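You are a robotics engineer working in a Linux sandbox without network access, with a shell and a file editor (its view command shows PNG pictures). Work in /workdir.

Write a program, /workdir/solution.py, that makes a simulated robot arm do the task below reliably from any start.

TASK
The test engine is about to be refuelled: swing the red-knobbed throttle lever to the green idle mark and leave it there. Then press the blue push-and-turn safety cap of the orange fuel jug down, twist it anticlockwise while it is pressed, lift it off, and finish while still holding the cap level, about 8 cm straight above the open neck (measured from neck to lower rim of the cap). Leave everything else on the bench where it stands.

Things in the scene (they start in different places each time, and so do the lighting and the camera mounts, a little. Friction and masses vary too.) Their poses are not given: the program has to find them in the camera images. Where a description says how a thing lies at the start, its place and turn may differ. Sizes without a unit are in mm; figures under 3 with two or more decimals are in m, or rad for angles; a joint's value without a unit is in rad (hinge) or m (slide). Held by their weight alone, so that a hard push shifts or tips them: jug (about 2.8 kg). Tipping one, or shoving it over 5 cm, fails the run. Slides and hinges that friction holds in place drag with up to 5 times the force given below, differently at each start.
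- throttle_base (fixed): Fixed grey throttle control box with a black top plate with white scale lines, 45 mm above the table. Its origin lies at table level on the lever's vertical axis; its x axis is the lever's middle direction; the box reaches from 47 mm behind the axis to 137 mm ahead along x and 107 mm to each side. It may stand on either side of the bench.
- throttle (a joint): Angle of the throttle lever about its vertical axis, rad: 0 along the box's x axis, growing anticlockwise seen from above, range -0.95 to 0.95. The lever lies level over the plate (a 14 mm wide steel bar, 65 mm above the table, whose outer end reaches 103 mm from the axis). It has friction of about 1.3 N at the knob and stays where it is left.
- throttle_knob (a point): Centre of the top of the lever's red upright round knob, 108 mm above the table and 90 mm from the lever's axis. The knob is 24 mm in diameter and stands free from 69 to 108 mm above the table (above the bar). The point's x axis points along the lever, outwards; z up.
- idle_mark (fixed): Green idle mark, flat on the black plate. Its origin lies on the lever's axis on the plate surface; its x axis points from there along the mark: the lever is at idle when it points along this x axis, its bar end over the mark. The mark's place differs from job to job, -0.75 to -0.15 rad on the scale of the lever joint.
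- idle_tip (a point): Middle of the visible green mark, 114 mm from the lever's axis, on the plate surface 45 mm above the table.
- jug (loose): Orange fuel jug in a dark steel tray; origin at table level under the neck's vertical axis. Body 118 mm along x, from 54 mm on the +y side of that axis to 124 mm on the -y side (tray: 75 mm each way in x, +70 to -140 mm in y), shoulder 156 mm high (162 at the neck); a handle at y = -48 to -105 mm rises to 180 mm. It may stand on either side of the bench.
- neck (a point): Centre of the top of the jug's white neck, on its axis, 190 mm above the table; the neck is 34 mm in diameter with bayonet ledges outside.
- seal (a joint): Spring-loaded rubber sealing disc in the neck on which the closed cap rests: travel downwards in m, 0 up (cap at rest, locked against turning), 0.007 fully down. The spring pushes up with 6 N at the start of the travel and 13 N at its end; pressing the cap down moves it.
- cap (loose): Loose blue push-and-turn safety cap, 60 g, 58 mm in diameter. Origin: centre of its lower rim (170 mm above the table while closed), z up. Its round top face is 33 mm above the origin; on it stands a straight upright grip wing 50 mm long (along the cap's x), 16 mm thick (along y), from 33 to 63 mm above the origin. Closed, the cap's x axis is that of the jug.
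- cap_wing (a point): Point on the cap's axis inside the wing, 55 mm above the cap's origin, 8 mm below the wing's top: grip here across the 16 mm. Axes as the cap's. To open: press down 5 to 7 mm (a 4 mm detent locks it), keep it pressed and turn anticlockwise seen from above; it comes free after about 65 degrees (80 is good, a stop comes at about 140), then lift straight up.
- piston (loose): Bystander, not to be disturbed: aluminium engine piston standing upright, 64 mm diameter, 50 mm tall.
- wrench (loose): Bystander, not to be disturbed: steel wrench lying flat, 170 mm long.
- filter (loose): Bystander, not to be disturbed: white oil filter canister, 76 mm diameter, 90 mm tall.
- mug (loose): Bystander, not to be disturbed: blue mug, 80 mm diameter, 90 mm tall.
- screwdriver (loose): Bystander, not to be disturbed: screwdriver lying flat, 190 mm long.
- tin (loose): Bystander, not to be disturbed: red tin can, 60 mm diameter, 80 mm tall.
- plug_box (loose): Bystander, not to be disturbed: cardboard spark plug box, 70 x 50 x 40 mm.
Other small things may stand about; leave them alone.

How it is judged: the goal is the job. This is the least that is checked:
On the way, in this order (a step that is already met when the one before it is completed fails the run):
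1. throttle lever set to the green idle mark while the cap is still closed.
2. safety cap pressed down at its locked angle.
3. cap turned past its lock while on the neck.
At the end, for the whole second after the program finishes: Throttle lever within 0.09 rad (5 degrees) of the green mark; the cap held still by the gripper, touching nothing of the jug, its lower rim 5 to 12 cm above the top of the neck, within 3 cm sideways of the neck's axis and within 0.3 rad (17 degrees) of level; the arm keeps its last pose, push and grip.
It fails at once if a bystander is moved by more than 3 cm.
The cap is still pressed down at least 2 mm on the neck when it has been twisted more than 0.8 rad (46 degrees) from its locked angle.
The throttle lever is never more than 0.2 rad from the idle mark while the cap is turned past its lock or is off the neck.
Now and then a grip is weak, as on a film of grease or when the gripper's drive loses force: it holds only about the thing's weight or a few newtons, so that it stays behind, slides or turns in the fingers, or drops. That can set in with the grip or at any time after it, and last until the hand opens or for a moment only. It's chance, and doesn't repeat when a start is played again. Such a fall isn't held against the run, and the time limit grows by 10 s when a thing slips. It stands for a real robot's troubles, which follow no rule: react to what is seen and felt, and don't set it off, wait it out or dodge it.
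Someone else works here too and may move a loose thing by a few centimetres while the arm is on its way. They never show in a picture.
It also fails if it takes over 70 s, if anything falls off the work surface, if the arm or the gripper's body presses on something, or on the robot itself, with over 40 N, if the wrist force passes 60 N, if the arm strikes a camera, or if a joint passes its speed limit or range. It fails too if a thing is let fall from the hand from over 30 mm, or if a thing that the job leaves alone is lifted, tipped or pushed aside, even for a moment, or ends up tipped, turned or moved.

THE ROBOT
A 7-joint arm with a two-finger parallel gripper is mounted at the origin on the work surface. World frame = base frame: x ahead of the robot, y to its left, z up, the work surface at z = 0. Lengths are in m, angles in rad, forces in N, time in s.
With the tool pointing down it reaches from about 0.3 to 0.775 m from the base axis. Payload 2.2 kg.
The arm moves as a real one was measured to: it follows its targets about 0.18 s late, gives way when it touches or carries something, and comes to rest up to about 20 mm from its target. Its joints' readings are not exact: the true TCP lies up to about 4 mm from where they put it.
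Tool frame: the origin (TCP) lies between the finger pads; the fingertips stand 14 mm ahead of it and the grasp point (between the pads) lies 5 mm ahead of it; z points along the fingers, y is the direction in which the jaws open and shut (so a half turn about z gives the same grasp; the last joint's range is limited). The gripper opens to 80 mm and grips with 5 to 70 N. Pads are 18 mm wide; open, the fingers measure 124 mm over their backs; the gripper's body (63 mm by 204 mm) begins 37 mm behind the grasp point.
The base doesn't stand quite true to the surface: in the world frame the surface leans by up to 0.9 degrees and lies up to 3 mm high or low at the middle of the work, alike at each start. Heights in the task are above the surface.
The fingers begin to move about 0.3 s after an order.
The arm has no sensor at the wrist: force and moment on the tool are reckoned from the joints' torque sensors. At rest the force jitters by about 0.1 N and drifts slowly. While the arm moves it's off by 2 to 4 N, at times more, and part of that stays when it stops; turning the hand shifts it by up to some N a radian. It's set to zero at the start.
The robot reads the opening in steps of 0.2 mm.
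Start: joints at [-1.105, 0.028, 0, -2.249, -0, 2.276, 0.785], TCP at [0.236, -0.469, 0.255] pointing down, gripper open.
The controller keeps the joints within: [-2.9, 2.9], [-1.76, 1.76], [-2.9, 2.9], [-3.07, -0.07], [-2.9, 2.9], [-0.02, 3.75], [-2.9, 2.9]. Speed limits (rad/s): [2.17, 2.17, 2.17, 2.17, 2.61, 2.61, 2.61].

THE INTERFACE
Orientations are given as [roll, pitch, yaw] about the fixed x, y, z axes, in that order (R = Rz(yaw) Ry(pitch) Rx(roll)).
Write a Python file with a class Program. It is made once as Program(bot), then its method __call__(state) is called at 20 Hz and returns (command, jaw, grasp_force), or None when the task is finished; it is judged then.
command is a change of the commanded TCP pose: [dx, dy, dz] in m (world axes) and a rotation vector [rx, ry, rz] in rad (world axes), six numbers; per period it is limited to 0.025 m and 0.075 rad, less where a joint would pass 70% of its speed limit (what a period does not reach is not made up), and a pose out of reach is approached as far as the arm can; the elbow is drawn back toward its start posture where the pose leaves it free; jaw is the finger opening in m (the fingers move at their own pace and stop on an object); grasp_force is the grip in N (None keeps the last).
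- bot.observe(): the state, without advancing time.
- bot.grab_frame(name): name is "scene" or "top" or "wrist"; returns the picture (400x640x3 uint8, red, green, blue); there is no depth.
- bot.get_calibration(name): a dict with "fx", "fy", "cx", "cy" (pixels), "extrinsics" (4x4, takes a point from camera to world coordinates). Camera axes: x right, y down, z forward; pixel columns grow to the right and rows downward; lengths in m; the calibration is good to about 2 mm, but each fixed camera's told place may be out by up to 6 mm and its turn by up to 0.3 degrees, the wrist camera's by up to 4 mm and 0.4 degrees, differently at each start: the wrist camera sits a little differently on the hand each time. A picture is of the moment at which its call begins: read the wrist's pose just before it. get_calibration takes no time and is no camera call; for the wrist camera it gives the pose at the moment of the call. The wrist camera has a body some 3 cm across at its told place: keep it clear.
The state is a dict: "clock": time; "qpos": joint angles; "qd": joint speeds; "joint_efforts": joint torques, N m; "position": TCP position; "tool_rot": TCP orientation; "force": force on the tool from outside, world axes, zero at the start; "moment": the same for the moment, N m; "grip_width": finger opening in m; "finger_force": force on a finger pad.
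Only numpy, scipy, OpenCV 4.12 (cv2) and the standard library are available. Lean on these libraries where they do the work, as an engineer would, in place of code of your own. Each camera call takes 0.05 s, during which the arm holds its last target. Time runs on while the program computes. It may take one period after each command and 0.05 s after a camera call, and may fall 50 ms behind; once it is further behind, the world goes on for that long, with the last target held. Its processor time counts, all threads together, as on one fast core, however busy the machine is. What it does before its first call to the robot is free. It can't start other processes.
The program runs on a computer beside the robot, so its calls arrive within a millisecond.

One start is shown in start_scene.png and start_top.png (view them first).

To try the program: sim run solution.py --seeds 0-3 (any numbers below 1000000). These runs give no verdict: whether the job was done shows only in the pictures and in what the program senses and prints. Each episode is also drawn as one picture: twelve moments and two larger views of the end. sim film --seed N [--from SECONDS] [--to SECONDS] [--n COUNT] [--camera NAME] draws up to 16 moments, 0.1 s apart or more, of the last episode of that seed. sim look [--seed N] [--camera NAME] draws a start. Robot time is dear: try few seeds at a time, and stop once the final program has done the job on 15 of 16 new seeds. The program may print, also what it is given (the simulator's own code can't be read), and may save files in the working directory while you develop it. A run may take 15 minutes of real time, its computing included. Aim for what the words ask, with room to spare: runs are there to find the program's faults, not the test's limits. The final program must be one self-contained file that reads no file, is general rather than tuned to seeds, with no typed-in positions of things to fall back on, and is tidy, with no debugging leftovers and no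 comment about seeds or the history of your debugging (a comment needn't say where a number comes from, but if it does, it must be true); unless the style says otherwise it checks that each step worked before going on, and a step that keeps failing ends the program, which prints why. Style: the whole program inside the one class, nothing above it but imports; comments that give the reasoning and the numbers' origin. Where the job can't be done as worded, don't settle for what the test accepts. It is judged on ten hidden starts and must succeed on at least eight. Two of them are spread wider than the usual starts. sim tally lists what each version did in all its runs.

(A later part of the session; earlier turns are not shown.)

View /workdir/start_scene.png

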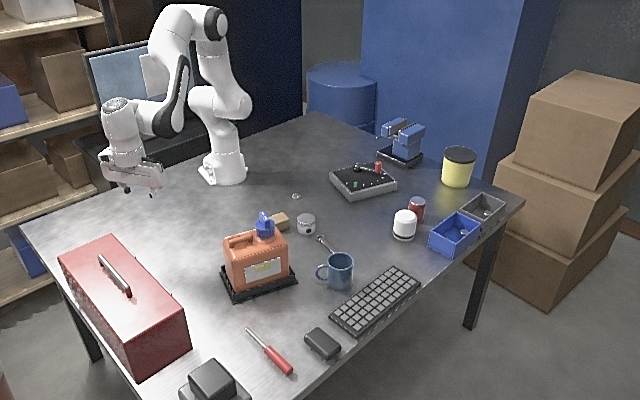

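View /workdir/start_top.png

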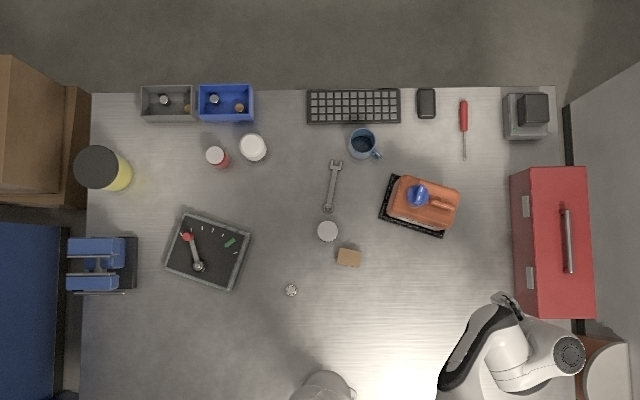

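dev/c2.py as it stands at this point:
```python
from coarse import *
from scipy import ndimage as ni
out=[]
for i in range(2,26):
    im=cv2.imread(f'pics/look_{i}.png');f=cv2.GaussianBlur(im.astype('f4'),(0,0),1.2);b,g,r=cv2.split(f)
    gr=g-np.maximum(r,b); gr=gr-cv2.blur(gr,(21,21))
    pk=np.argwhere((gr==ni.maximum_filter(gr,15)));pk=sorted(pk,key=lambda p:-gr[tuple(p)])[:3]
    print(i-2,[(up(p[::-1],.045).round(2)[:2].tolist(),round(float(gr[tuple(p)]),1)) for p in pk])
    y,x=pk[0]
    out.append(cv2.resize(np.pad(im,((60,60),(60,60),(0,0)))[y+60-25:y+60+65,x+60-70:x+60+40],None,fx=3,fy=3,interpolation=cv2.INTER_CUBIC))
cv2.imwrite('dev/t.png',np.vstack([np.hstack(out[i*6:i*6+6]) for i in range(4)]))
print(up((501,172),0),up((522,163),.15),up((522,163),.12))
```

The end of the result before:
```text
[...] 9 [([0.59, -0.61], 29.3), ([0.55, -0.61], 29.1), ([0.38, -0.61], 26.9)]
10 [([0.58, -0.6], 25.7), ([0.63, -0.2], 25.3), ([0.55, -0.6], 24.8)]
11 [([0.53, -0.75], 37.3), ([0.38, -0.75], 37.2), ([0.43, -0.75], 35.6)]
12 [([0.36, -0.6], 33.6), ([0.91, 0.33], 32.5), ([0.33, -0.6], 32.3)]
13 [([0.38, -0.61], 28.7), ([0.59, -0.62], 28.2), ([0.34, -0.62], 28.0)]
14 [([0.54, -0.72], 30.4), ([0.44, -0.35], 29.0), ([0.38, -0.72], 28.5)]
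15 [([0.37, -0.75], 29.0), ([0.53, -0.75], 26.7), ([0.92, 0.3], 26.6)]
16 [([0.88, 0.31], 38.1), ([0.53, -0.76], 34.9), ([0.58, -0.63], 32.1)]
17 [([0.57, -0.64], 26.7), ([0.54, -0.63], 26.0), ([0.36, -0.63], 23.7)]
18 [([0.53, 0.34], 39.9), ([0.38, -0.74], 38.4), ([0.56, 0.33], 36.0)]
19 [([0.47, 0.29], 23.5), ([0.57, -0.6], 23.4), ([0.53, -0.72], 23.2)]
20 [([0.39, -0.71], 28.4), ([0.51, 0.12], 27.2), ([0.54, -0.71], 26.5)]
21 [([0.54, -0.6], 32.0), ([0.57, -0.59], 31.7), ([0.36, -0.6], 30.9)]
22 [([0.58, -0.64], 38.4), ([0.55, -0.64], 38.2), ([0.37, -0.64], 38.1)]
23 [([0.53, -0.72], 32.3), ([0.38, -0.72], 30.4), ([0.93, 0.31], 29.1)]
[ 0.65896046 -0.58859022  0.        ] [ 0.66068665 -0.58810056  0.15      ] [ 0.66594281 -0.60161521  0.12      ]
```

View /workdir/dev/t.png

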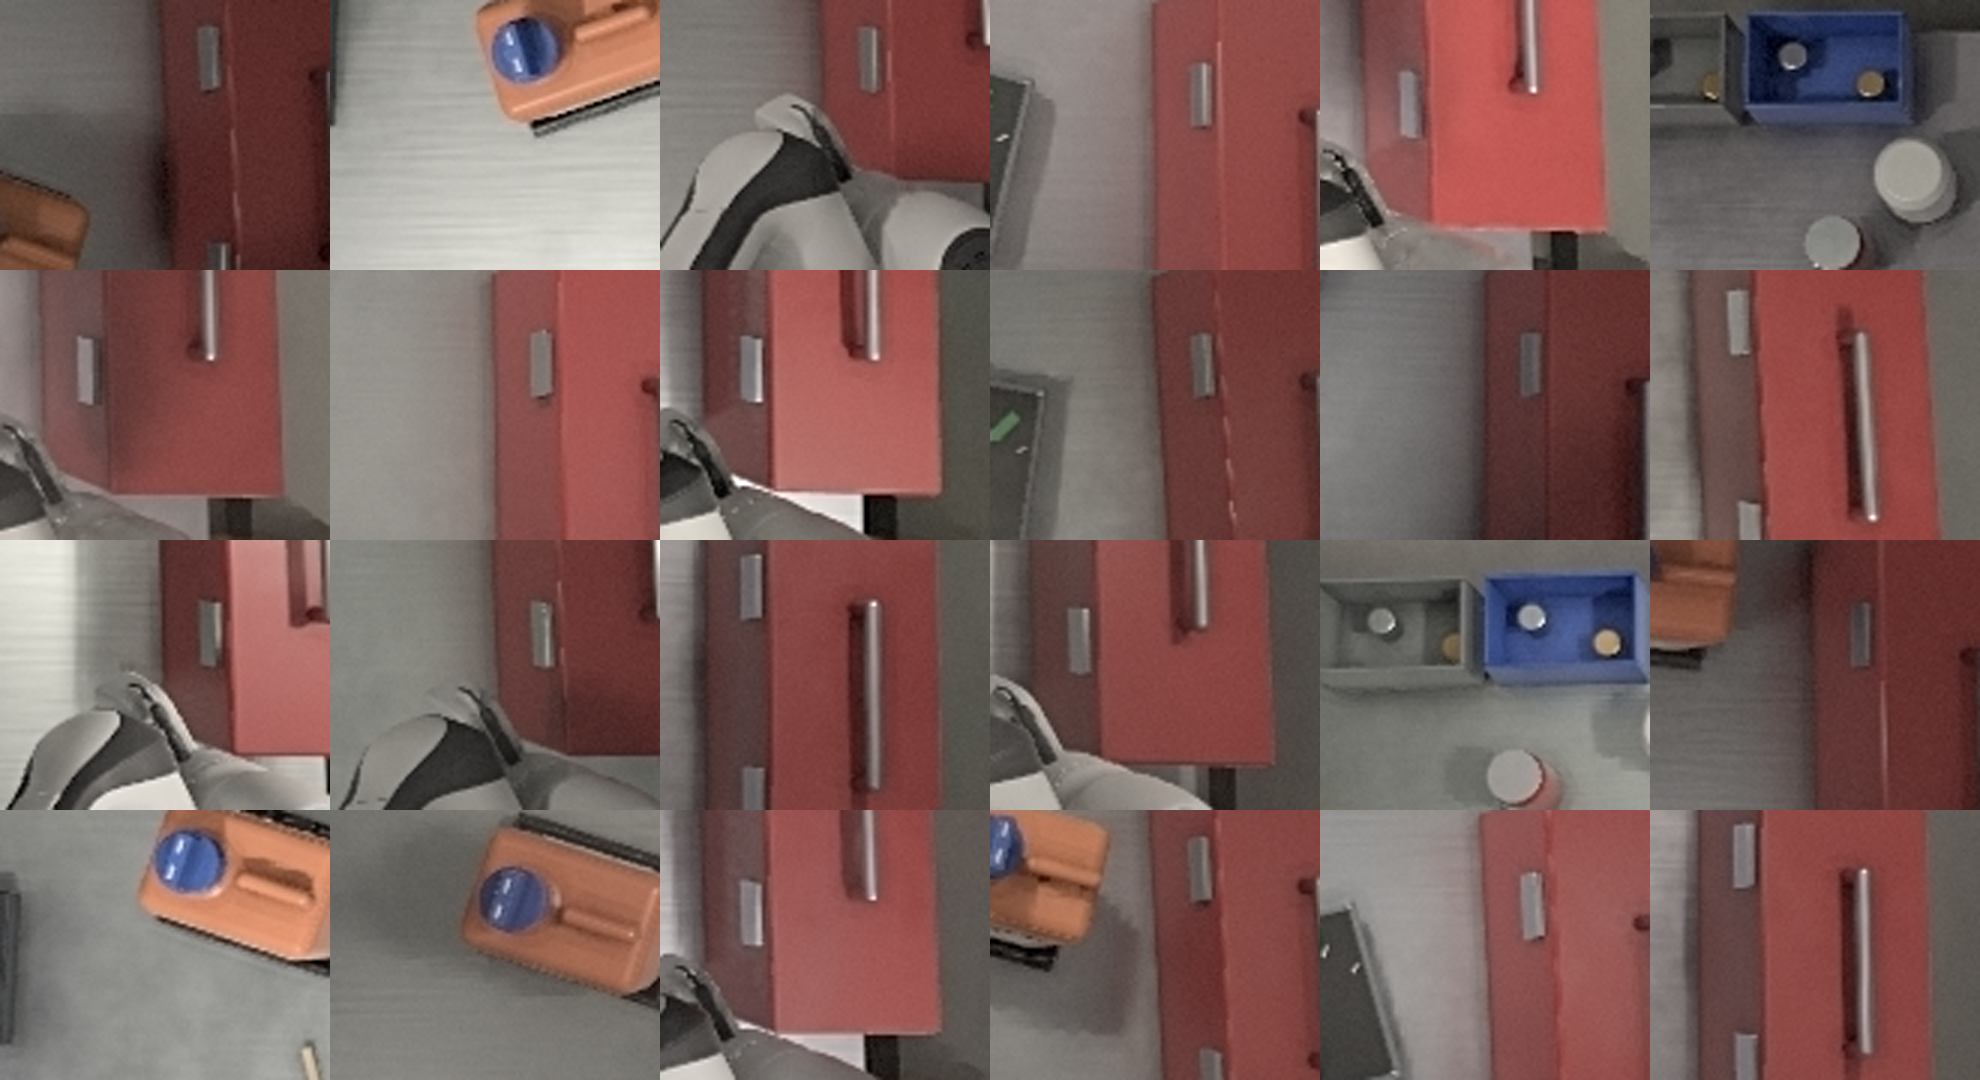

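```bash
cd /workdir; sed -i 's/gr=g-np.maximum(r,b); gr=gr-cv2.blur(gr,(21,21))/gr=np.maximum(g-np.maximum(r,b),0); gr=gr-cv2.blur(gr,(21,21))/' dev/c2.py; python3 dev/c2.py
```

View /workdir/dev/t.png

```text
0 [([0.53, 0.27], 17.9), ([0.8, -0.59], 6.2), ([0.8, -0.16], 0.7)]
1 [([0.61, -0.22], 20.3), ([0.8, -0.58], 8.9), ([0.74, -0.07], 2.2)]
2 [([0.61, 0.27], 17.9), ([0.78, -0.58], 5.4), ([0.79, -0.09], 0.5)]
3 [([0.56, -0.41], 26.7), ([0.8, -0.63], 8.8), ([1.2, -0.86], 0.3)]
4 [([0.55, 0.12], 24.0), ([0.77, -0.61], 8.5), ([0.37, 0.55], 0.8)]
5 [([0.55, -0.26], 19.3), ([0.8, -0.58], 7.5), ([0.44, 0.02], 0.9)]
6 [([0.55, 0.27], 24.1), ([0.78, -0.59], 8.2), ([1.15, -0.95], 0.5)]
7 [([0.63, -0.27], 27.1), ([0.78, -0.63], 11.1), ([0.88, 0.21], 1.4)]
8 [([0.65, 0.09], 23.6), ([0.78, -0.59], 10.6), ([1.2, -0.23], 1.6)]
9 [([0.51, -0.41], 18.2), ([0.8, -0.58], 6.0), ([0.75, -0.01], 1.2)]
10 [([0.63, 0.27], 16.6), ([0.8, -0.59], 4.3), ([0.4, 0.58], 0.4)]
11 [([0.46, 0.1], 17.0), ([0.79, -0.6], 9.5), ([0.76, -0.2], 1.4)]
12 [([0.52, -0.24], 24.7), ([0.79, -0.59], 8.1), ([0.78, -0.07], 2.8)]
13 [([0.52, -0.27], 16.9), ([0.81, -0.6], 4.8), ([0.76, -0.04], 2.1)]
14 [([0.48, 0.32], 23.2), ([0.8, -0.6], 8.4), ([0.97, 0.53], 0.5)]
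15 [([0.6, 0.08], 14.2), ([0.41, 0.56], 0.6), ([0.74, -0.16], 0.6)]
16 [([0.54, 0.15], 23.6), ([0.79, -0.61], 8.9), ([0.79, -0.11], 3.3)]
17 [([0.57, 0.05], 18.8), ([0.79, -0.62], 7.7), ([0.46, -0.05], 0.5)]
18 [([0.63, -0.19], 20.6), ([0.8, -0.62], 9.5), ([0.8, -0.24], 1.5)]
19 [([0.5, -0.37], 16.3), ([0.78, -0.58], 6.9), ([0.77, -0.12], 1.7)]
20 [([0.52, -0.27], 11.6), ([0.8, -0.57], 7.0), ([0.41, 0.81], 0.5)]
21 [([0.55, 0.38], 15.9), ([0.79, -0.57], 6.2), ([0.81, -0.11], 0.4)]
22 [([0.52, -0.42], 25.7), ([0.8, -0.62], 8.7), ([0.47, -0.27], 1.5)]
23 [([0.52, 0.22], 21.7), ([0.79, -0.6], 6.3), ([0.26, 0.78], 0.4)]
[ 0.65896046 -0.58859022  0.        ] [ 0.66068665 -0.58810056  0.15      ] [ 0.66594281 -0.60161521  0.12      ]
```

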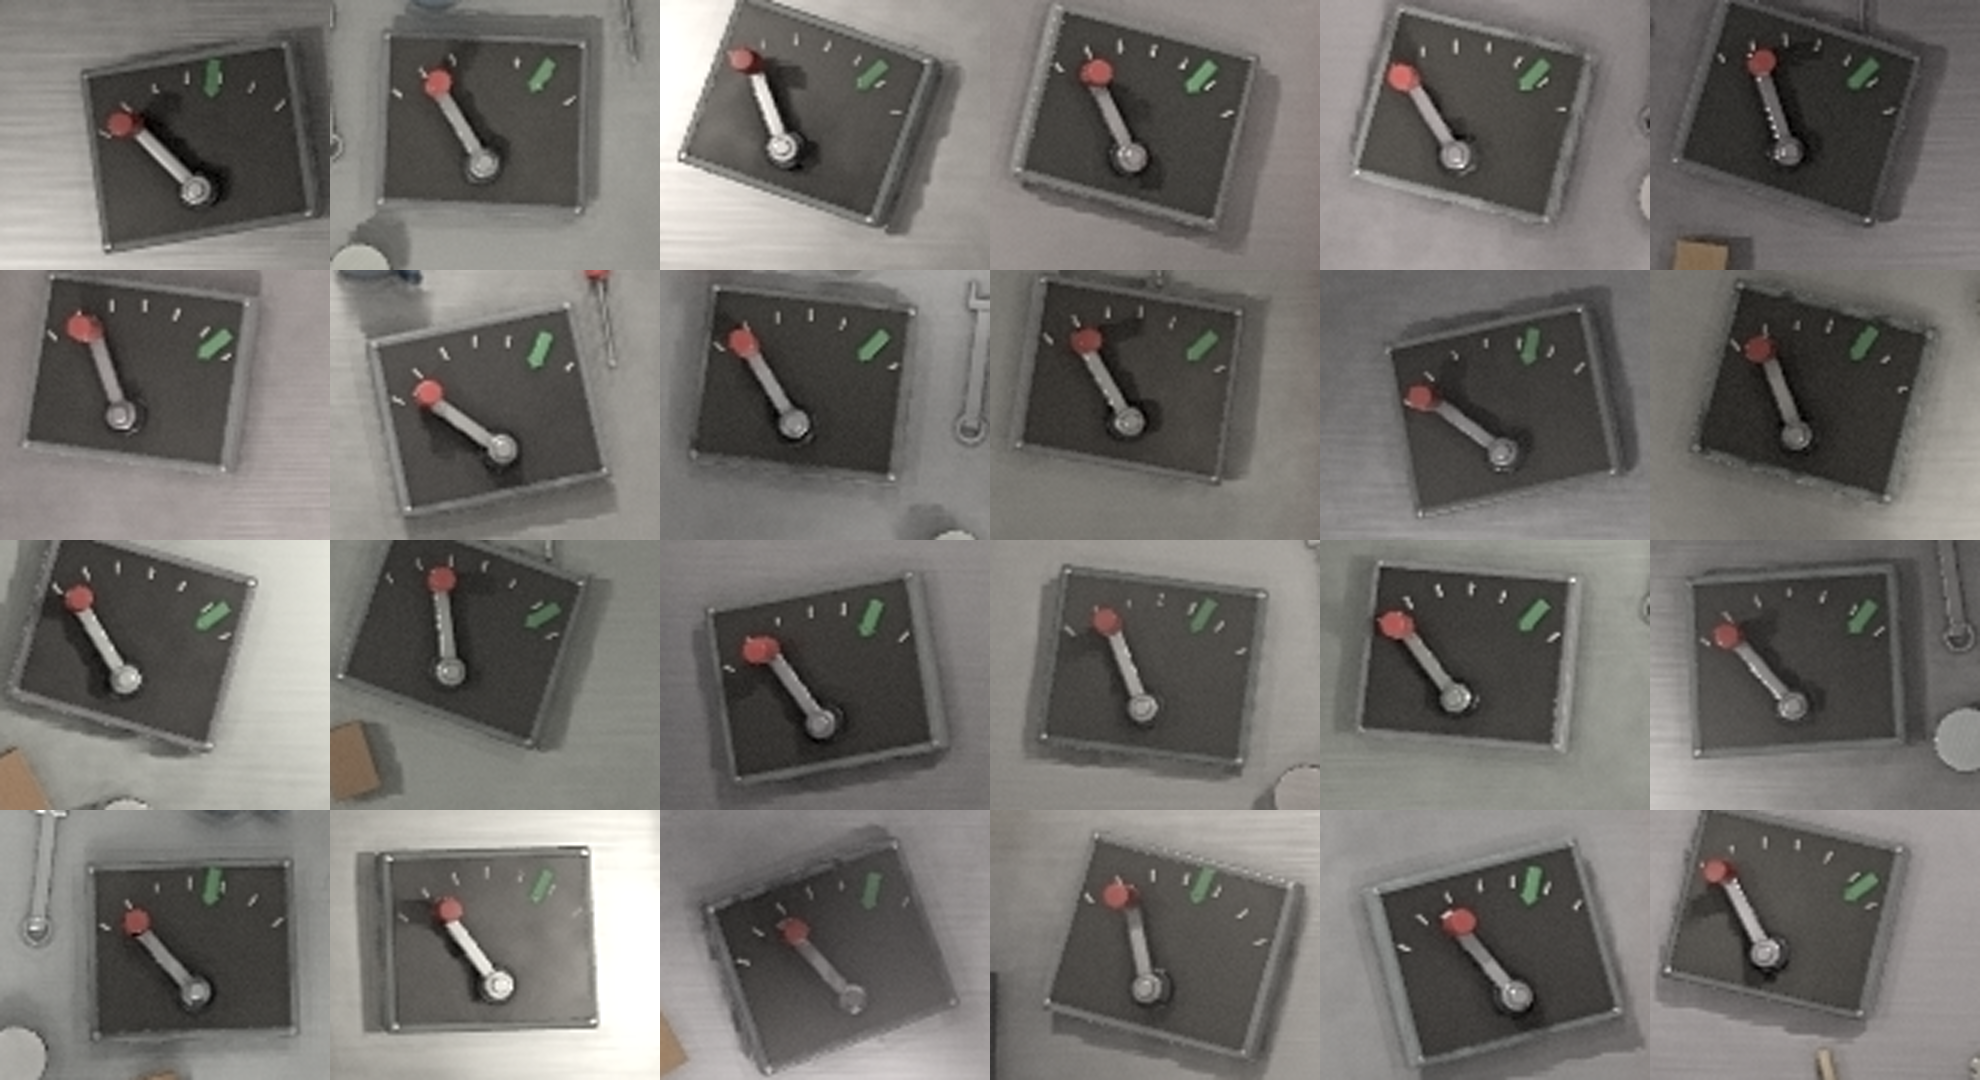

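```bash
cd /workdir; cat > dev/ex1.py <<'E'
import numpy as np, cv2, pickle
from scipy.spatial.transform import Rotation as R
class Program:
    def __init__(s,bot):
        s.bot=bot; s.g=s.run(); s.log=[]; s.pics=[]; s.jaw=0.08
    def __call__(s,st):
        s.st=st
        try: c=next(s.g)
        except StopIteration:
            pickle.dump((s.log,s.pics),open('/workdir/data/ex1.pkl','wb')); return None
        s.p=s.p+c[:3]; s.R=R.from_rotvec(c[3:])*s.R
        s.log.append((st,s.p.copy(),s.R.as_euler('xyz')))
        return c,s.jaw,30
    def snap(s,n,tag):
        c=s.bot.get_calibration(n); st=s.bot.observe(); s.pics.append((tag,n,c,st,s.bot.grab_frame(n)))
    def go(s,p,yaw,T,w=1.0):
        p0=s.p.copy(); dr=(R.from_euler('xyz',[np.pi,0,yaw])*s.R.inv()).as_rotvec(); n=int(T*20)
        u=np.linspace(0,1,n+1); u=u*u*(3-2*u)
        for d in np.diff(u): yield np.r_[(np.array(p)-p0)*d,dr*d]
        for _ in range(int(w*20)): yield np.zeros(6)
    def run(s):
        s.p=s.st['position'].copy(); s.R=R.from_euler('xyz',s.st['tool_rot'])
        s.snap('top','top')
        yield from s.go([.26,-.45,.34],-1.0,0.7,0.5)
        yield from s.go([.47,.31,.34],0,2.5)
        s.snap('wrist','t0')
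        yield from s.go([.49,.32,.22],0,1)
        s.snap('wrist','t1')
        yield from s.go([.50,.33,.16],0.3,1)
        s.snap('wrist','t2')
        yield from s.go([.47,.31,.34],0,1,0)
        yield from s.go([.403,-.319,.36],-.3,2)
        s.snap('wrist','c0')
        yield from s.go([.403,-.319,.30],-.3,.7)
        s.snap('wrist','c1')
        yield from s.go([.403,-.319,.27],-.3,.7)
        s.snap('wrist','c2')
        s.jaw=0.03
        yield from s.go([.403,-.319,.27],1.2,1.5)
        s.snap('wrist','c3')
        s.jaw=0.0
        for k in range(6):
            yield from s.go(s.p+[.002,0,0],1.2,.1,.4)
        for k in range(6):
            yield from s.go(s.p+[0,0,.002],1.2,.1,.4)
        s.snap('wrist','c4')
E
sim run dev/ex1.py --seeds 0; cat > dev/v1.py <<'E'
import pickle,numpy as np,cv2
np.set_printoptions(precision=1,suppress=True,linewidth=200)
log,pics=pickle.load(open('data/ex1.pkl','rb'))
for st,p,e in log[::4]:
    d=(st['tool_rot']-e+np.pi)%(2*np.pi)-np.pi
    print('%.2f'%st['clock'],p*1000,(st['position']-p)*1000,np.degrees(d),st['force'],st['moment'],round(st['grip_width']*1000,1))
ims=[p[4][...,::-1] for p in pics]
cv2.imwrite('dev/t.png',np.vstack([np.hstack(ims[i*3:i*3+3]) for i in range(3)]))
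E
python3 dev/v1.py; python3 -c "import matplotlib"
```

View /workdir/dev/t.png

```text
seed 0: ran (26.35 s)
  peaks (forces smoothed over 0.04 s; joint_speed as a share of its limit): {'wrist_N': 1.36, 'joint_speed': 0.57}
seed 0 drawn, picture: /workdir/pics/film_2_0.png
1 run
0.00 [ 235.5 -467.6  254.4] [-0.4 -0.3 -1.3] [-0.   0.  -0.1] [0. 0. 0.] [-0. -0. -0.] 80.6
0.25 [ 242.4 -462.6  278.5] [ -7.2  -5.2 -25.3] [-0.   0.1 -1.7] [-0.2 -0.2 -0. ] [-0.  0. -0.] 80.6
0.45 [ 252.8 -455.2  314.7] [-12.5 -10.9 -52.9] [ 0.  -0.1 -3.7] [-1.5 -1.5 -2.8] [-0.2  0.3 -0.1] 80.1
0.65 [ 259.6 -450.3  338.7] [ -7.5  -9.2 -42.3] [-0.  -0.2 -3.3] [-0.3 -0.3 -1.4] [-0.1  0.2 -0. ] 79.9
0.85 [ 260. -450.  340.] [  0.1  -2.4 -10.3] [-0.1 -0.8 -1.7] [-0.3  1.1 -0. ] [0.2 0.2 0.1] 79.9
1.05 [ 260. -450.  340.] [ 0.7 -0.7 -3.9] [-0.1 -1.  -1.2] [ 0.   0.3 -1.8] [0.1 0.1 0. ] 79.9
1.25 [ 260.2 -449.1  340. ] [ 0.4 -1.5 -4. ] [-0.1 -0.9 -1.2] [-0.   0.2 -1.7] [0.  0.1 0. ] 79.9
1.45 [ 265.9 -428.7  340. ] [ -5.1 -21.6  -4. ] [-0.1 -0.9 -2.7] [-0.2  0.1 -1.3] [ 0.   0.1 -0. ] 79.9
1.65 [ 278. -385.  340.] [-10.5 -56.6  -5.8] [-0.2 -0.5 -4.7] [ 0.  -0.9 -1.1] [-0.1  0.  -0. ] 79.9
1.85 [ 295.2 -322.6  340. ] [-12.  -83.8  -7.6] [-0.4  0.1 -5.8] [-1.5 -1.9 -1.4] [-0.3  0.3 -0. ] 79.9
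2.05 [ 316.3 -246.2  340. ] [-12.  -99.3  -5.3] [-0.2  0.3 -6.2] [-2.3 -0.5 -2.1] [-0.1  0.5  0.1] 79.9
2.25 [ 340.  -160.4  340. ] [ -12.7 -106.6   -2.9] [ 0.1  0.3 -6.3] [-5.5 -1.  -0.6] [-0.2  1.   0.1] 79.9
2.45 [365. -70. 340.] [ -14.2 -107.3   -2.1] [ 0.2  0.3 -6.6] [-5.  -0.6 -0.7] [-0.1  0.9  0.2] 79.9
2.65 [390.   20.4 340. ] [ -17.5 -104.1   -1.9] [-0.  -0.2 -6.7] [-4.7 -1.5 -1.4] [-0.3  0.9  0.1] 79.9
2.85 [413.7 106.2 340. ] [-28.1 -99.2  -4.2] [-0.6 -0.4 -6.6] [-6.9 -2.9 -1.4] [-0.5  1.2  0.2] 79.9
3.05 [434.8 182.6 340. ] [-36.2 -92.3  -0.4] [-1.3 -1.3 -6. ] [-5.  -1.5 -2.1] [-0.4  0.9  0.2] 79.9
3.25 [452. 245. 340.] [-35.7 -78.1   1. ] [-0.7 -1.4 -5.1] [-7.7 -2.9  0.4] [-0.5  1.3  0.3] 79.9
3.45 [464.1 288.7 340. ] [-29.4 -59.6   0. ] [-0.8 -1.2 -3.4] [-10.3  -2.6  -0.1] [-0.5  1.8  0.4] 79.9
3.65 [469.8 309.1 340. ] [-18.6 -33.1  -1.8] [-0.3 -1.  -1.4] [-9.3 -3.2 -2.3] [-0.7  1.6  0.4] 79.9
3.85 [470. 310. 340.] [-8.3 -6.6 -4.8] [ 0.5 -0.7  0.4] [-9.6 -3.9 -0.7] [-0.8  1.7  0.5] 79.9
4.05 [470. 310. 340.] [-3.7 -2.  -6.2] [ 0.9 -0.5  0.7] [-10.6  -2.8  -0.7] [-0.5  1.8  0.5] 79.9
4.25 [470. 310. 340.] [-2.7 -2.5 -5.5] [ 0.8 -0.5  0.6] [-10.1  -2.4  -0.7] [-0.5  1.7  0.5] 79.9
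4.45 [470. 310. 340.] [-2.7 -2.1 -5.6] [ 0.8 -0.6  0.6] [-10.2  -2.6  -1.3] [-0.5  1.7  0.5] 79.9
4.65 [470. 310. 340.] [-2.6 -2.2 -5.7] [ 0.7 -0.6  0.6] [-10.3  -2.6  -1.1] [-0.5  1.8  0.5] 79.9
4.90 [471.2 310.6 332.7] [-3.6 -2.9  1.4] [ 0.7 -0.6  0.6] [-10.3  -2.5  -1.1] [-0.5  1.8  0.5] 79.9
5.10 [475.6 312.8 306.2] [-8.1 -5.1 25.7] [ 0.6 -0.4  0.6] [-10.2  -2.6   0.4] [-0.5  1.7  0.5] 79.9
5.30 [481.5 315.7 271. ] [-10.2  -6.3  43.6] [0.4 0.2 0.8] [-9.3 -2.8  1.2] [-0.4  1.5  0.5] 79.9
5.50 [486.9 318.4 238.8] [-8.3 -5.8 40.1] [0.5 0.4 0.8] [-8.9 -3.2  0.1] [-0.5  1.5  0.4] 79.9
5.70 [489.9 319.9 220.9] [-5.4 -4.3 21.2] [0.5 0.7 0.8] [-8.8 -3.9 -1. ] [-0.7  1.5  0.4] 79.9
5.90 [490. 320. 220.] [-2.4 -2.3 -0.9] [0.5 1.  0.8] [-8.4 -2.7 -0.4] [-0.4  1.4  0.4] 79.9
6.10 [490. 320. 220.] [-1.9 -2.1 -5. ] [0.3 0.9 0.8] [-8.5 -2.3 -0.4] [-0.4  1.4  0.4] 79.9
6.30 [490. 320. 220.] [-1.7 -2.  -5.6] [0.1 0.8 0.8] [-8.2 -2.3 -0.4] [-0.4  1.4  0.4] 79.9
6.50 [490. 320. 220.] [-1.4 -2.3 -6.1] [-0.1  0.6  0.8] [-8.3 -2.2 -0. ] [-0.4  1.4  0.4] 79.9
6.70 [490. 320. 220.] [-1.1 -2.6 -6.6] [-0.3  0.5  0.8] [-8.3 -1.7 -0.1] [-0.3  1.4  0.4] 79.9
6.95 [490.6 320.6 216.4] [-1.4 -3.5 -3.4] [-0.5  0.4 -0.2] [-8.9 -1.4 -0.1] [-0.2  1.5  0.4] 79.9
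7.15 [492.8 322.8 203.1] [-3.5 -5.2  9.8] [-0.6  0.2 -3.9] [-9.1 -1.8 -0.1] [-0.3  1.5  0.4] 79.9
7.35 [495.7 325.7 185.5] [-6.  -5.3 21.7] [-0.4  0.1 -6.5] [-8.6 -3.4  0.1] [-0.6  1.5  0.4] 79.9
7.55 [498.4 328.4 169.4] [-7.2 -5.5 20.2] [-0.1  0.2 -6.7] [-7.7 -2.6  0.2] [-0.4  1.3  0.4] 79.9
7.75 [499.9 329.9 160.4] [-7.8 -5.3  9.6] [ 0.3  0.5 -4.8] [-7.7 -2.8 -0.8] [-0.5  1.3  0.4] 79.9
7.95 [500. 330. 160.] [-7.8 -4.4 -1.7] [ 0.4  0.6 -2.1] [-8.3 -3.6 -0.3] [-0.6  1.4  0.5] 79.9
8.15 [500. 330. 160.] [-7.1 -3.9 -3.1] [ 0.2  0.5 -1.4] [-8.4 -3.7  0.2] [-0.6  1.4  0.4] 79.9
8.35 [500. 330. 160.] [-6.3 -3.6 -2.5] [ 0.1  0.3 -1.2] [-9.1 -4.3  0.3] [-0.7  1.5  0.5] 79.9
8.55 [500. 330. 160.] [-6.  -3.9 -2.7] [-0.1  0.3 -1.1] [-9.2 -3.9  0.2] [-0.6  1.6  0.5] 79.9
8.75 [500. 330. 160.] [-5.7 -4.3 -2.8] [-0.3  0.2 -1. ] [-9.2 -3.8  0. ] [-0.6  1.6  0.5] 79.9
9.00 [498.2 328.8 170.9] [ -3.6  -3.3 -13.9] [-0.5  0.2  0.1] [-9.5 -3.9  0.2] [-0.7  1.6  0.5] 79.9
9.20 [491.5 324.4 210.7] [  5.3   1.7 -50.5] [-0.5 -0.2  3.8] [-9.5 -4.5 -1.5] [-0.8  1.6  0.5] 79.9
9.40 [482.8 318.5 263.5] [ 14.5   5.6 -76. ] [-0.2 -0.4  6.7] [-9.1 -4.  -3.8] [-0.8  1.6  0.5] 79.9
9.60 [474.7 313.1 311.9] [ 16.2   6.3 -68.7] [-0.4 -0.5  6.8] [-9.7 -4.6 -1.8] [-0.9  1.7  0.5] 79.9
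9.80 [470.2 310.1 338.7] [ 10.3   3.  -39.6] [-0.4 -0.9  4.8] [-8.5 -4.2 -0.7] [-0.8  1.5  0.4] 79.9
10.00 [468.9 299.9 340.3] [ 4.4  8.3 -8.3] [-0.3 -1.2  2.3] [-9.7 -4.9  0.2] [-0.9  1.7  0.4] 79.9
10.20 [464.6 259.  341.6] [ 9.5 43.2 -5.2] [-0.4 -1.1  2.5] [-9.6 -1.3 -0.2] [-0.3  1.7  0.4] 79.9
10.40 [457.6 193.5 343.7] [ 18.9  79.3 -10.6] [-0.9 -0.5  1.8] [-8.3  0.8 -0.7] [0.  1.4 0.4] 79.9
10.60 [448.8 111.  346.3] [ 25.8  98.9 -10.2] [-1.  -0.1  1.8] [-7.9 -0.2 -0.4] [-0.1  1.4  0.4] 79.9
10.80 [439.   19.1 349.3] [ 29.  105.8  -7.4] [-0.3  0.1  1.7] [-7.8 -0.2 -0.1] [-0.   1.3  0.4] 79.9
11.00 [429.  -74.7 352.2] [ 27.1 103.8  -6.6] [-0.2 -0.1  1.7] [-7.   0.  -2.6] [-0.1  1.3  0.3] 79.9
11.20 [ 419.6 -162.9  355. ] [21.8 96.2 -6.5] [-0.  -0.3  1.6] [-8.4 -0.2 -2.4] [-0.1  1.5  0.4] 79.9
11.40 [ 411.6 -237.8  357.4] [10.4 85.1 -8.9] [ 0.5 -0.5  1.3] [-7.6 -0.1 -1.4] [-0.   1.3  0.4] 79.9
11.60 [ 405.9 -292.   359.1] [-0.3 66.5 -5.1] [ 0.8 -1.3  0.8] [-7.8  0.2  0.1] [0.1 1.3 0.4] 79.9
11.80 [ 403.1 -317.8  360. ] [-5.7 35.6 -3.1] [-0.1 -1.4  0.1] [-5.7 -0.2 -1.4] [-0.   1.   0.2] 79.9
12.00 [ 403. -319.  360.] [-5.9  6.1 -4.3] [-0.5 -1.2 -0.7] [-5.5 -0.9 -2. ] [-0.2  1.   0.2] 79.9
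12.20 [ 403. -319.  360.] [-3.1  0.2 -5.8] [-0.8 -0.9 -0.8] [-6.3 -0.3 -1.9] [-0.1  1.2  0.3] 79.9
12.40 [ 403. -319.  360.] [-1.7  1.8 -5.2] [-0.9 -0.9 -0.8] [-7.3 -0.6 -1.7] [-0.2  1.3  0.3] 79.9
12.60 [ 403. -319.  360.] [-2.2  1.7 -4.3] [-0.9 -0.9 -0.8] [-6.4 -0.3 -2. ] [-0.1  1.2  0.2] 79.9
12.80 [ 403. -319.  360.] [-2.4  1.5 -4.1] [-0.9 -0.9 -0.8] [-6.2 -0.1 -2.1] [-0.1  1.1  0.2] 79.9
13.05 [ 403.  -319.   352.9] [-2.4  1.6  2.9] [-0.9 -0.9 -0.8] [-6.1 -0.4 -1.8] [-0.1  1.1  0.2] 79.9
13.25 [ 403. -319.  330.] [-2.4  1.5 23. ] [-0.9 -0.6 -0.8] [-6.7 -0.7 -0.6] [-0.2  1.2  0.3] 79.9
13.45 [ 403.  -319.   307.1] [-1.4  0.6 30.1] [-0.7  0.1 -0.8] [-8.9  0.2  1.1] [0.1 1.5 0.4] 79.9
13.65 [ 403. -319.  300.] [-0.5 -0.  11.1] [-0.8  0.4 -0.8] [-7.5 -2.4 -1. ] [-0.4  1.3  0.3] 79.9
13.85 [ 403. -319.  300.] [-0.6 -0.2 -2.3] [-0.8  0.8 -0.8] [-6.3 -1.  -0.1] [-0.1  1.1  0.2] 79.9
14.05 [ 403. -319.  300.] [-0.6 -0.4 -2.4] [-0.8  0.8 -0.8] [-6.7 -0.4  0.2] [-0.1  1.1  0.3] 79.9
14.25 [ 403. -319.  300.] [-0.6 -0.4 -2.3] [-0.8  0.7 -0.8] [-6.8 -0.4  0.1] [-0.   1.1  0.3] 79.9
14.45 [ 403. -319.  300.] [-0.5 -0.4 -2.2] [-0.8  0.7 -0.8] [-6.8 -0.6  0. ] [-0.1  1.1  0.3] 79.9
14.65 [ 403.  -319.   299.6] [-0.5 -0.4 -1.7] [-0.8  0.7 -0.8] [-6.8 -0.7 -0.2] [-0.1  1.2  0.3] 79.9
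14.90 [ 403.  -319.   291.3] [-0.5 -0.4  6.7] [-0.8  0.7 -0.8] [-6.8 -0.7 -0.1] [-0.1  1.2  0.3] 79.9
15.10 [ 403.  -319.   278.7] [-0.7 -0.1 15.8] [-0.8  0.5 -0.8] [-7.3 -0.8  1.1] [-0.1  1.2  0.3] 79.9
15.30 [ 403.  -319.   270.4] [-1.   0.3 12.2] [-0.8  0.5 -0.8] [-6.9 -2.   1. ] [-0.3  1.2  0.2] 79.9
15.50 [ 403. -319.  270.] [-1.   0.2  1.5] [-0.8  0.6 -0.8] [-8.1 -1.8 -0. ] [-0.3  1.4  0.3] 79.9
15.70 [ 403. -319.  270.] [-0.8  0.1 -0.8] [-0.8  0.7 -0.8] [-7.1 -1.9  0.2] [-0.3  1.2  0.2] 79.9
15.90 [ 403. -319.  270.] [-0.8 -0.  -0.8] [-0.8  0.7 -0.8] [-7.2 -1.8 -0. ] [-0.3  1.2  0.3] 79.9
16.10 [ 403. -319.  270.] [-0.8 -0.  -0.8] [-0.8  0.7 -0.8] [-7.1 -1.7 -0. ] [-0.3  1.2  0.3] 79.9
16.30 [ 403. -319.  270.] [-0.8  0.  -0.8] [-0.8  0.7 -0.8] [-7.2 -1.8 -0.1] [-0.3  1.2  0.3] 79.9
16.55 [ 403. -319.  270.] [-0.8  0.  -0.8] [-0.8  0.7 -3.2] [-7.2 -1.6 -0.1] [-0.3  1.2  0.3] 79.9
16.75 [ 403. -319.  270.] [-0.8  0.1 -0.8] [ -0.7   0.7 -10.4] [-8.  -1.2 -0.5] [-0.2  1.4  0.3] 79.9
16.95 [ 403. -319.  270.] [-0.8 -0.  -0.8] [ -0.6   0.8 -16.5] [-7.8 -3.5 -1.1] [-0.6  1.4  0.3] 64.2
17.15 [ 403. -319.  270.] [-1.  -0.3 -0.8] [ -0.3   0.8 -19.9] [-9.3 -3.3  0.7] [-0.5  1.6  0.4] 44.3
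17.35 [ 403. -319.  270.] [-1.1 -0.4 -0.7] [  0.    0.7 -20.5] [-9.7 -6.2 -0.1] [-1.1  1.7  0.5] 30.4
17.55 [ 403. -319.  270.] [-1.1 -0.4 -0.7] [  0.2   0.6 -18.3] [-11.3  -9.9  -2. ] [-1.8  1.9  0.7] 30.0
17.75 [ 403. -319.  270.] [-1.1 -0.3 -0.7] [  0.4   0.6 -13.1] [-12.1  -8.9  -1.4] [-1.6  2.   0.8] 30.0
17.95 [ 403. -319.  270.] [-1.  -0.2 -0.7] [ 0.5  0.5 -5.4] [ -9.7 -10.1  -0.6] [-1.8  1.7  0.7] 30.0
18.15 [ 403. -319.  270.] [-0.7  0.1 -0.7] [ 0.5  0.5 -1.6] [ -8.6 -10.7   0. ] [-1.8  1.5  0.7] 30.0
18.35 [ 403. -319.  270.] [-0.5  0.4 -0.7] [ 0.5  0.5 -1. ] [ -8.9 -11.6  -0.6] [-2.   1.5  0.7] 30.0
18.55 [ 403. -319.  270.] [-0.4  0.5 -0.7] [ 0.5  0.5 -0.9] [ -8.8 -11.7  -0.2] [-2.   1.5  0.7] 30.0
18.75 [ 403. -319.  270.] [-0.5  0.4 -0.7] [ 0.5  0.5 -0.9] [ -8.9 -11.6  -0.4] [-2.   1.5  0.7] 30.0
18.95 [ 404. -319.  270.] [-1.5  0.4 -0.7] [ 0.5  0.5 -0.9] [ -8.9 -11.7  -0.4] [-2.   1.5  0.7] 30.0
19.20 [ 405. -319.  270.] [-2.3  0.7 -0.7] [ 0.5  0.5 -0.8] [ -9.1 -11.6  -0.5] [-2.   1.6  0.7] 30.0
19.40 [ 405. -319.  270.] [-1.7  1.4 -0.7] [ 0.5  0.5 -0.7] [ -9.5 -11.9  -1. ] [-2.1  1.6  0.8] 23.8
19.60 [ 407. -319.  270.] [-3.7  1.4 -0.7] [ 0.5  0.5 -0.7] [ -9.2 -11.7  -0.9] [-2.   1.6  0.7] 4.3
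19.80 [ 407. -319.  270.] [-3.3  2.  -0.8] [ 0.5  0.5 -0.6] [ -9.2 -11.8  -0.7] [-2.1  1.6  0.7] 0.5
20.00 [ 408. -319.  270.] [-4.1  2.3 -0.9] [ 0.5  0.5 -0.6] [ -9.4 -11.9  -0.7] [-2.1  1.6  0.8] 0.5
20.20 [ 409. -319.  270.] [-5.   2.4 -1. ] [ 0.6  0.5 -0.6] [ -9.3 -11.8  -0.7] [-2.1  1.6  0.7] 0.5
20.40 [ 409. -319.  270.] [-4.5  3.1 -1.4] [ 0.6  0.5 -0.5] [ -9.4 -12.4  -0.7] [-2.2  1.6  0.8] 0.5
20.60 [ 411. -319.  270.] [-6.5  3.1 -1.5] [ 0.6  0.5 -0.5] [ -9.  -12.4  -0.8] [-2.2  1.5  0.8] 0.5
20.80 [ 411. -319.  270.] [-6.   3.7 -1.8] [ 0.6  0.5 -0.4] [ -9.2 -12.2  -0.6] [-2.1  1.6  0.8] 0.5
21.00 [ 412. -319.  270.] [-6.8  4.1 -2. ] [ 0.7  0.5 -0.4] [ -9.4 -12.3  -0.5] [-2.1  1.6  0.8] 0.5
21.20 [ 413. -319.  270.] [-7.6  4.2 -2. ] [ 0.7  0.5 -0.3] [ -9.6 -12.3  -0.4] [-2.1  1.6  0.8] 0.5
21.40 [ 413. -319.  270.] [-6.6  4.5 -2.1] [ 0.7  0.4 -0.3] [ -9.7 -11.8  -0.1] [-2.1  1.7  0.8] 0.5
21.60 [ 415. -319.  270.] [-8.5  4.4 -2.3] [ 0.7  0.4 -0.3] [ -9.7 -11.6  -0.4] [-2.   1.7  0.8] 0.5
21.80 [ 415. -319.  270.] [-7.1  4.4 -2.1] [ 0.6  0.5 -0.2] [ -9.5 -10.8  -0.6] [-1.9  1.6  0.7] 0.5
22.00 [ 415. -319.  271.] [-6.5  4.3 -3.3] [ 0.6  0.4 -0.2] [ -9.8 -10.8  -0.3] [-1.9  1.7  0.7] 0.5
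22.20 [ 415. -319.  272.] [-6.2  4.  -4. ] [ 0.6  0.5 -0.2] [ -9.8 -10.6  -0.7] [-1.9  1.7  0.7] 0.5
22.40 [ 415. -319.  272.] [-5.7  3.5 -3.1] [ 0.5  0.5 -0.2] [ -9.7 -10.   -0.9] [-1.8  1.6  0.7] 0.5
22.60 [ 415. -319.  274.] [-5.6  3.5 -5.1] [ 0.5  0.5 -0.2] [ -9.7 -10.   -1. ] [-1.8  1.6  0.7] 0.5
22.80 [ 415. -319.  274.] [-5.   3.1 -4.2] [ 0.4  0.5 -0.2] [-9.1 -9.7 -1.5] [-1.7  1.5  0.7] 0.5
23.00 [ 415. -319.  275.] [-4.8  2.9 -4.9] [ 0.3  0.5 -0.2] [-9.3 -9.7 -1.3] [-1.7  1.6  0.7] 0.5
23.20 [ 415. -319.  276.] [-4.6  2.7 -5.6] [ 0.3  0.6 -0.2] [-9.8 -9.3 -1.6] [-1.7  1.6  0.7] 0.5
23.40 [ 415. -319.  276.] [-4.   2.3 -4.7] [ 0.2  0.6 -0.2] [-9.6 -9.3 -1.6] [-1.7  1.6  0.6] 0.5
23.60 [ 415. -319.  278.] [-4.   2.3 -6.7] [ 0.2  0.6 -0.2] [-9.6 -9.2 -1.7] [-1.7  1.6  0.7] 0.5
23.80 [ 415. -319.  278.] [-3.4  1.8 -5.8] [ 0.1  0.6 -0.2] [-9.8 -9.6 -1.7] [-1.7  1.7  0.6] 0.5
24.00 [ 415. -319.  279.] [-3.1  1.6 -6.5] [ 0.   0.6 -0.2] [-9.8 -9.5 -2.1] [-1.7  1.6  0.7] 0.5
24.20 [ 415. -319.  280.] [-2.9  1.5 -7.1] [-0.   0.6 -0.2] [-9.6 -9.7 -2. ] [-1.7  1.6  0.6] 0.5
24.40 [ 415. -319.  280.] [-2.4  1.  -6.3] [-0.1  0.7 -0.2] [ -9.3 -10.2  -1.7] [-1.8  1.6  0.7] 0.5
24.60 [ 415. -319.  282.] [-2.3  1.  -8.2] [-0.1  0.7 -0.2] [ -9.4 -10.1  -1.7] [-1.8  1.6  0.7] 0.5
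24.80 [ 415. -319.  282.] [-1.7  0.5 -7.4] [-0.2  0.7 -0.2] [-10.   -9.7  -1.6] [-1.7  1.7  0.7] 0.5
Traceback (most recent call last):
  File "<string>", line 1, in <module>
    import matplotlib
ModuleNotFoundError: No module named 'matplotlib'
```

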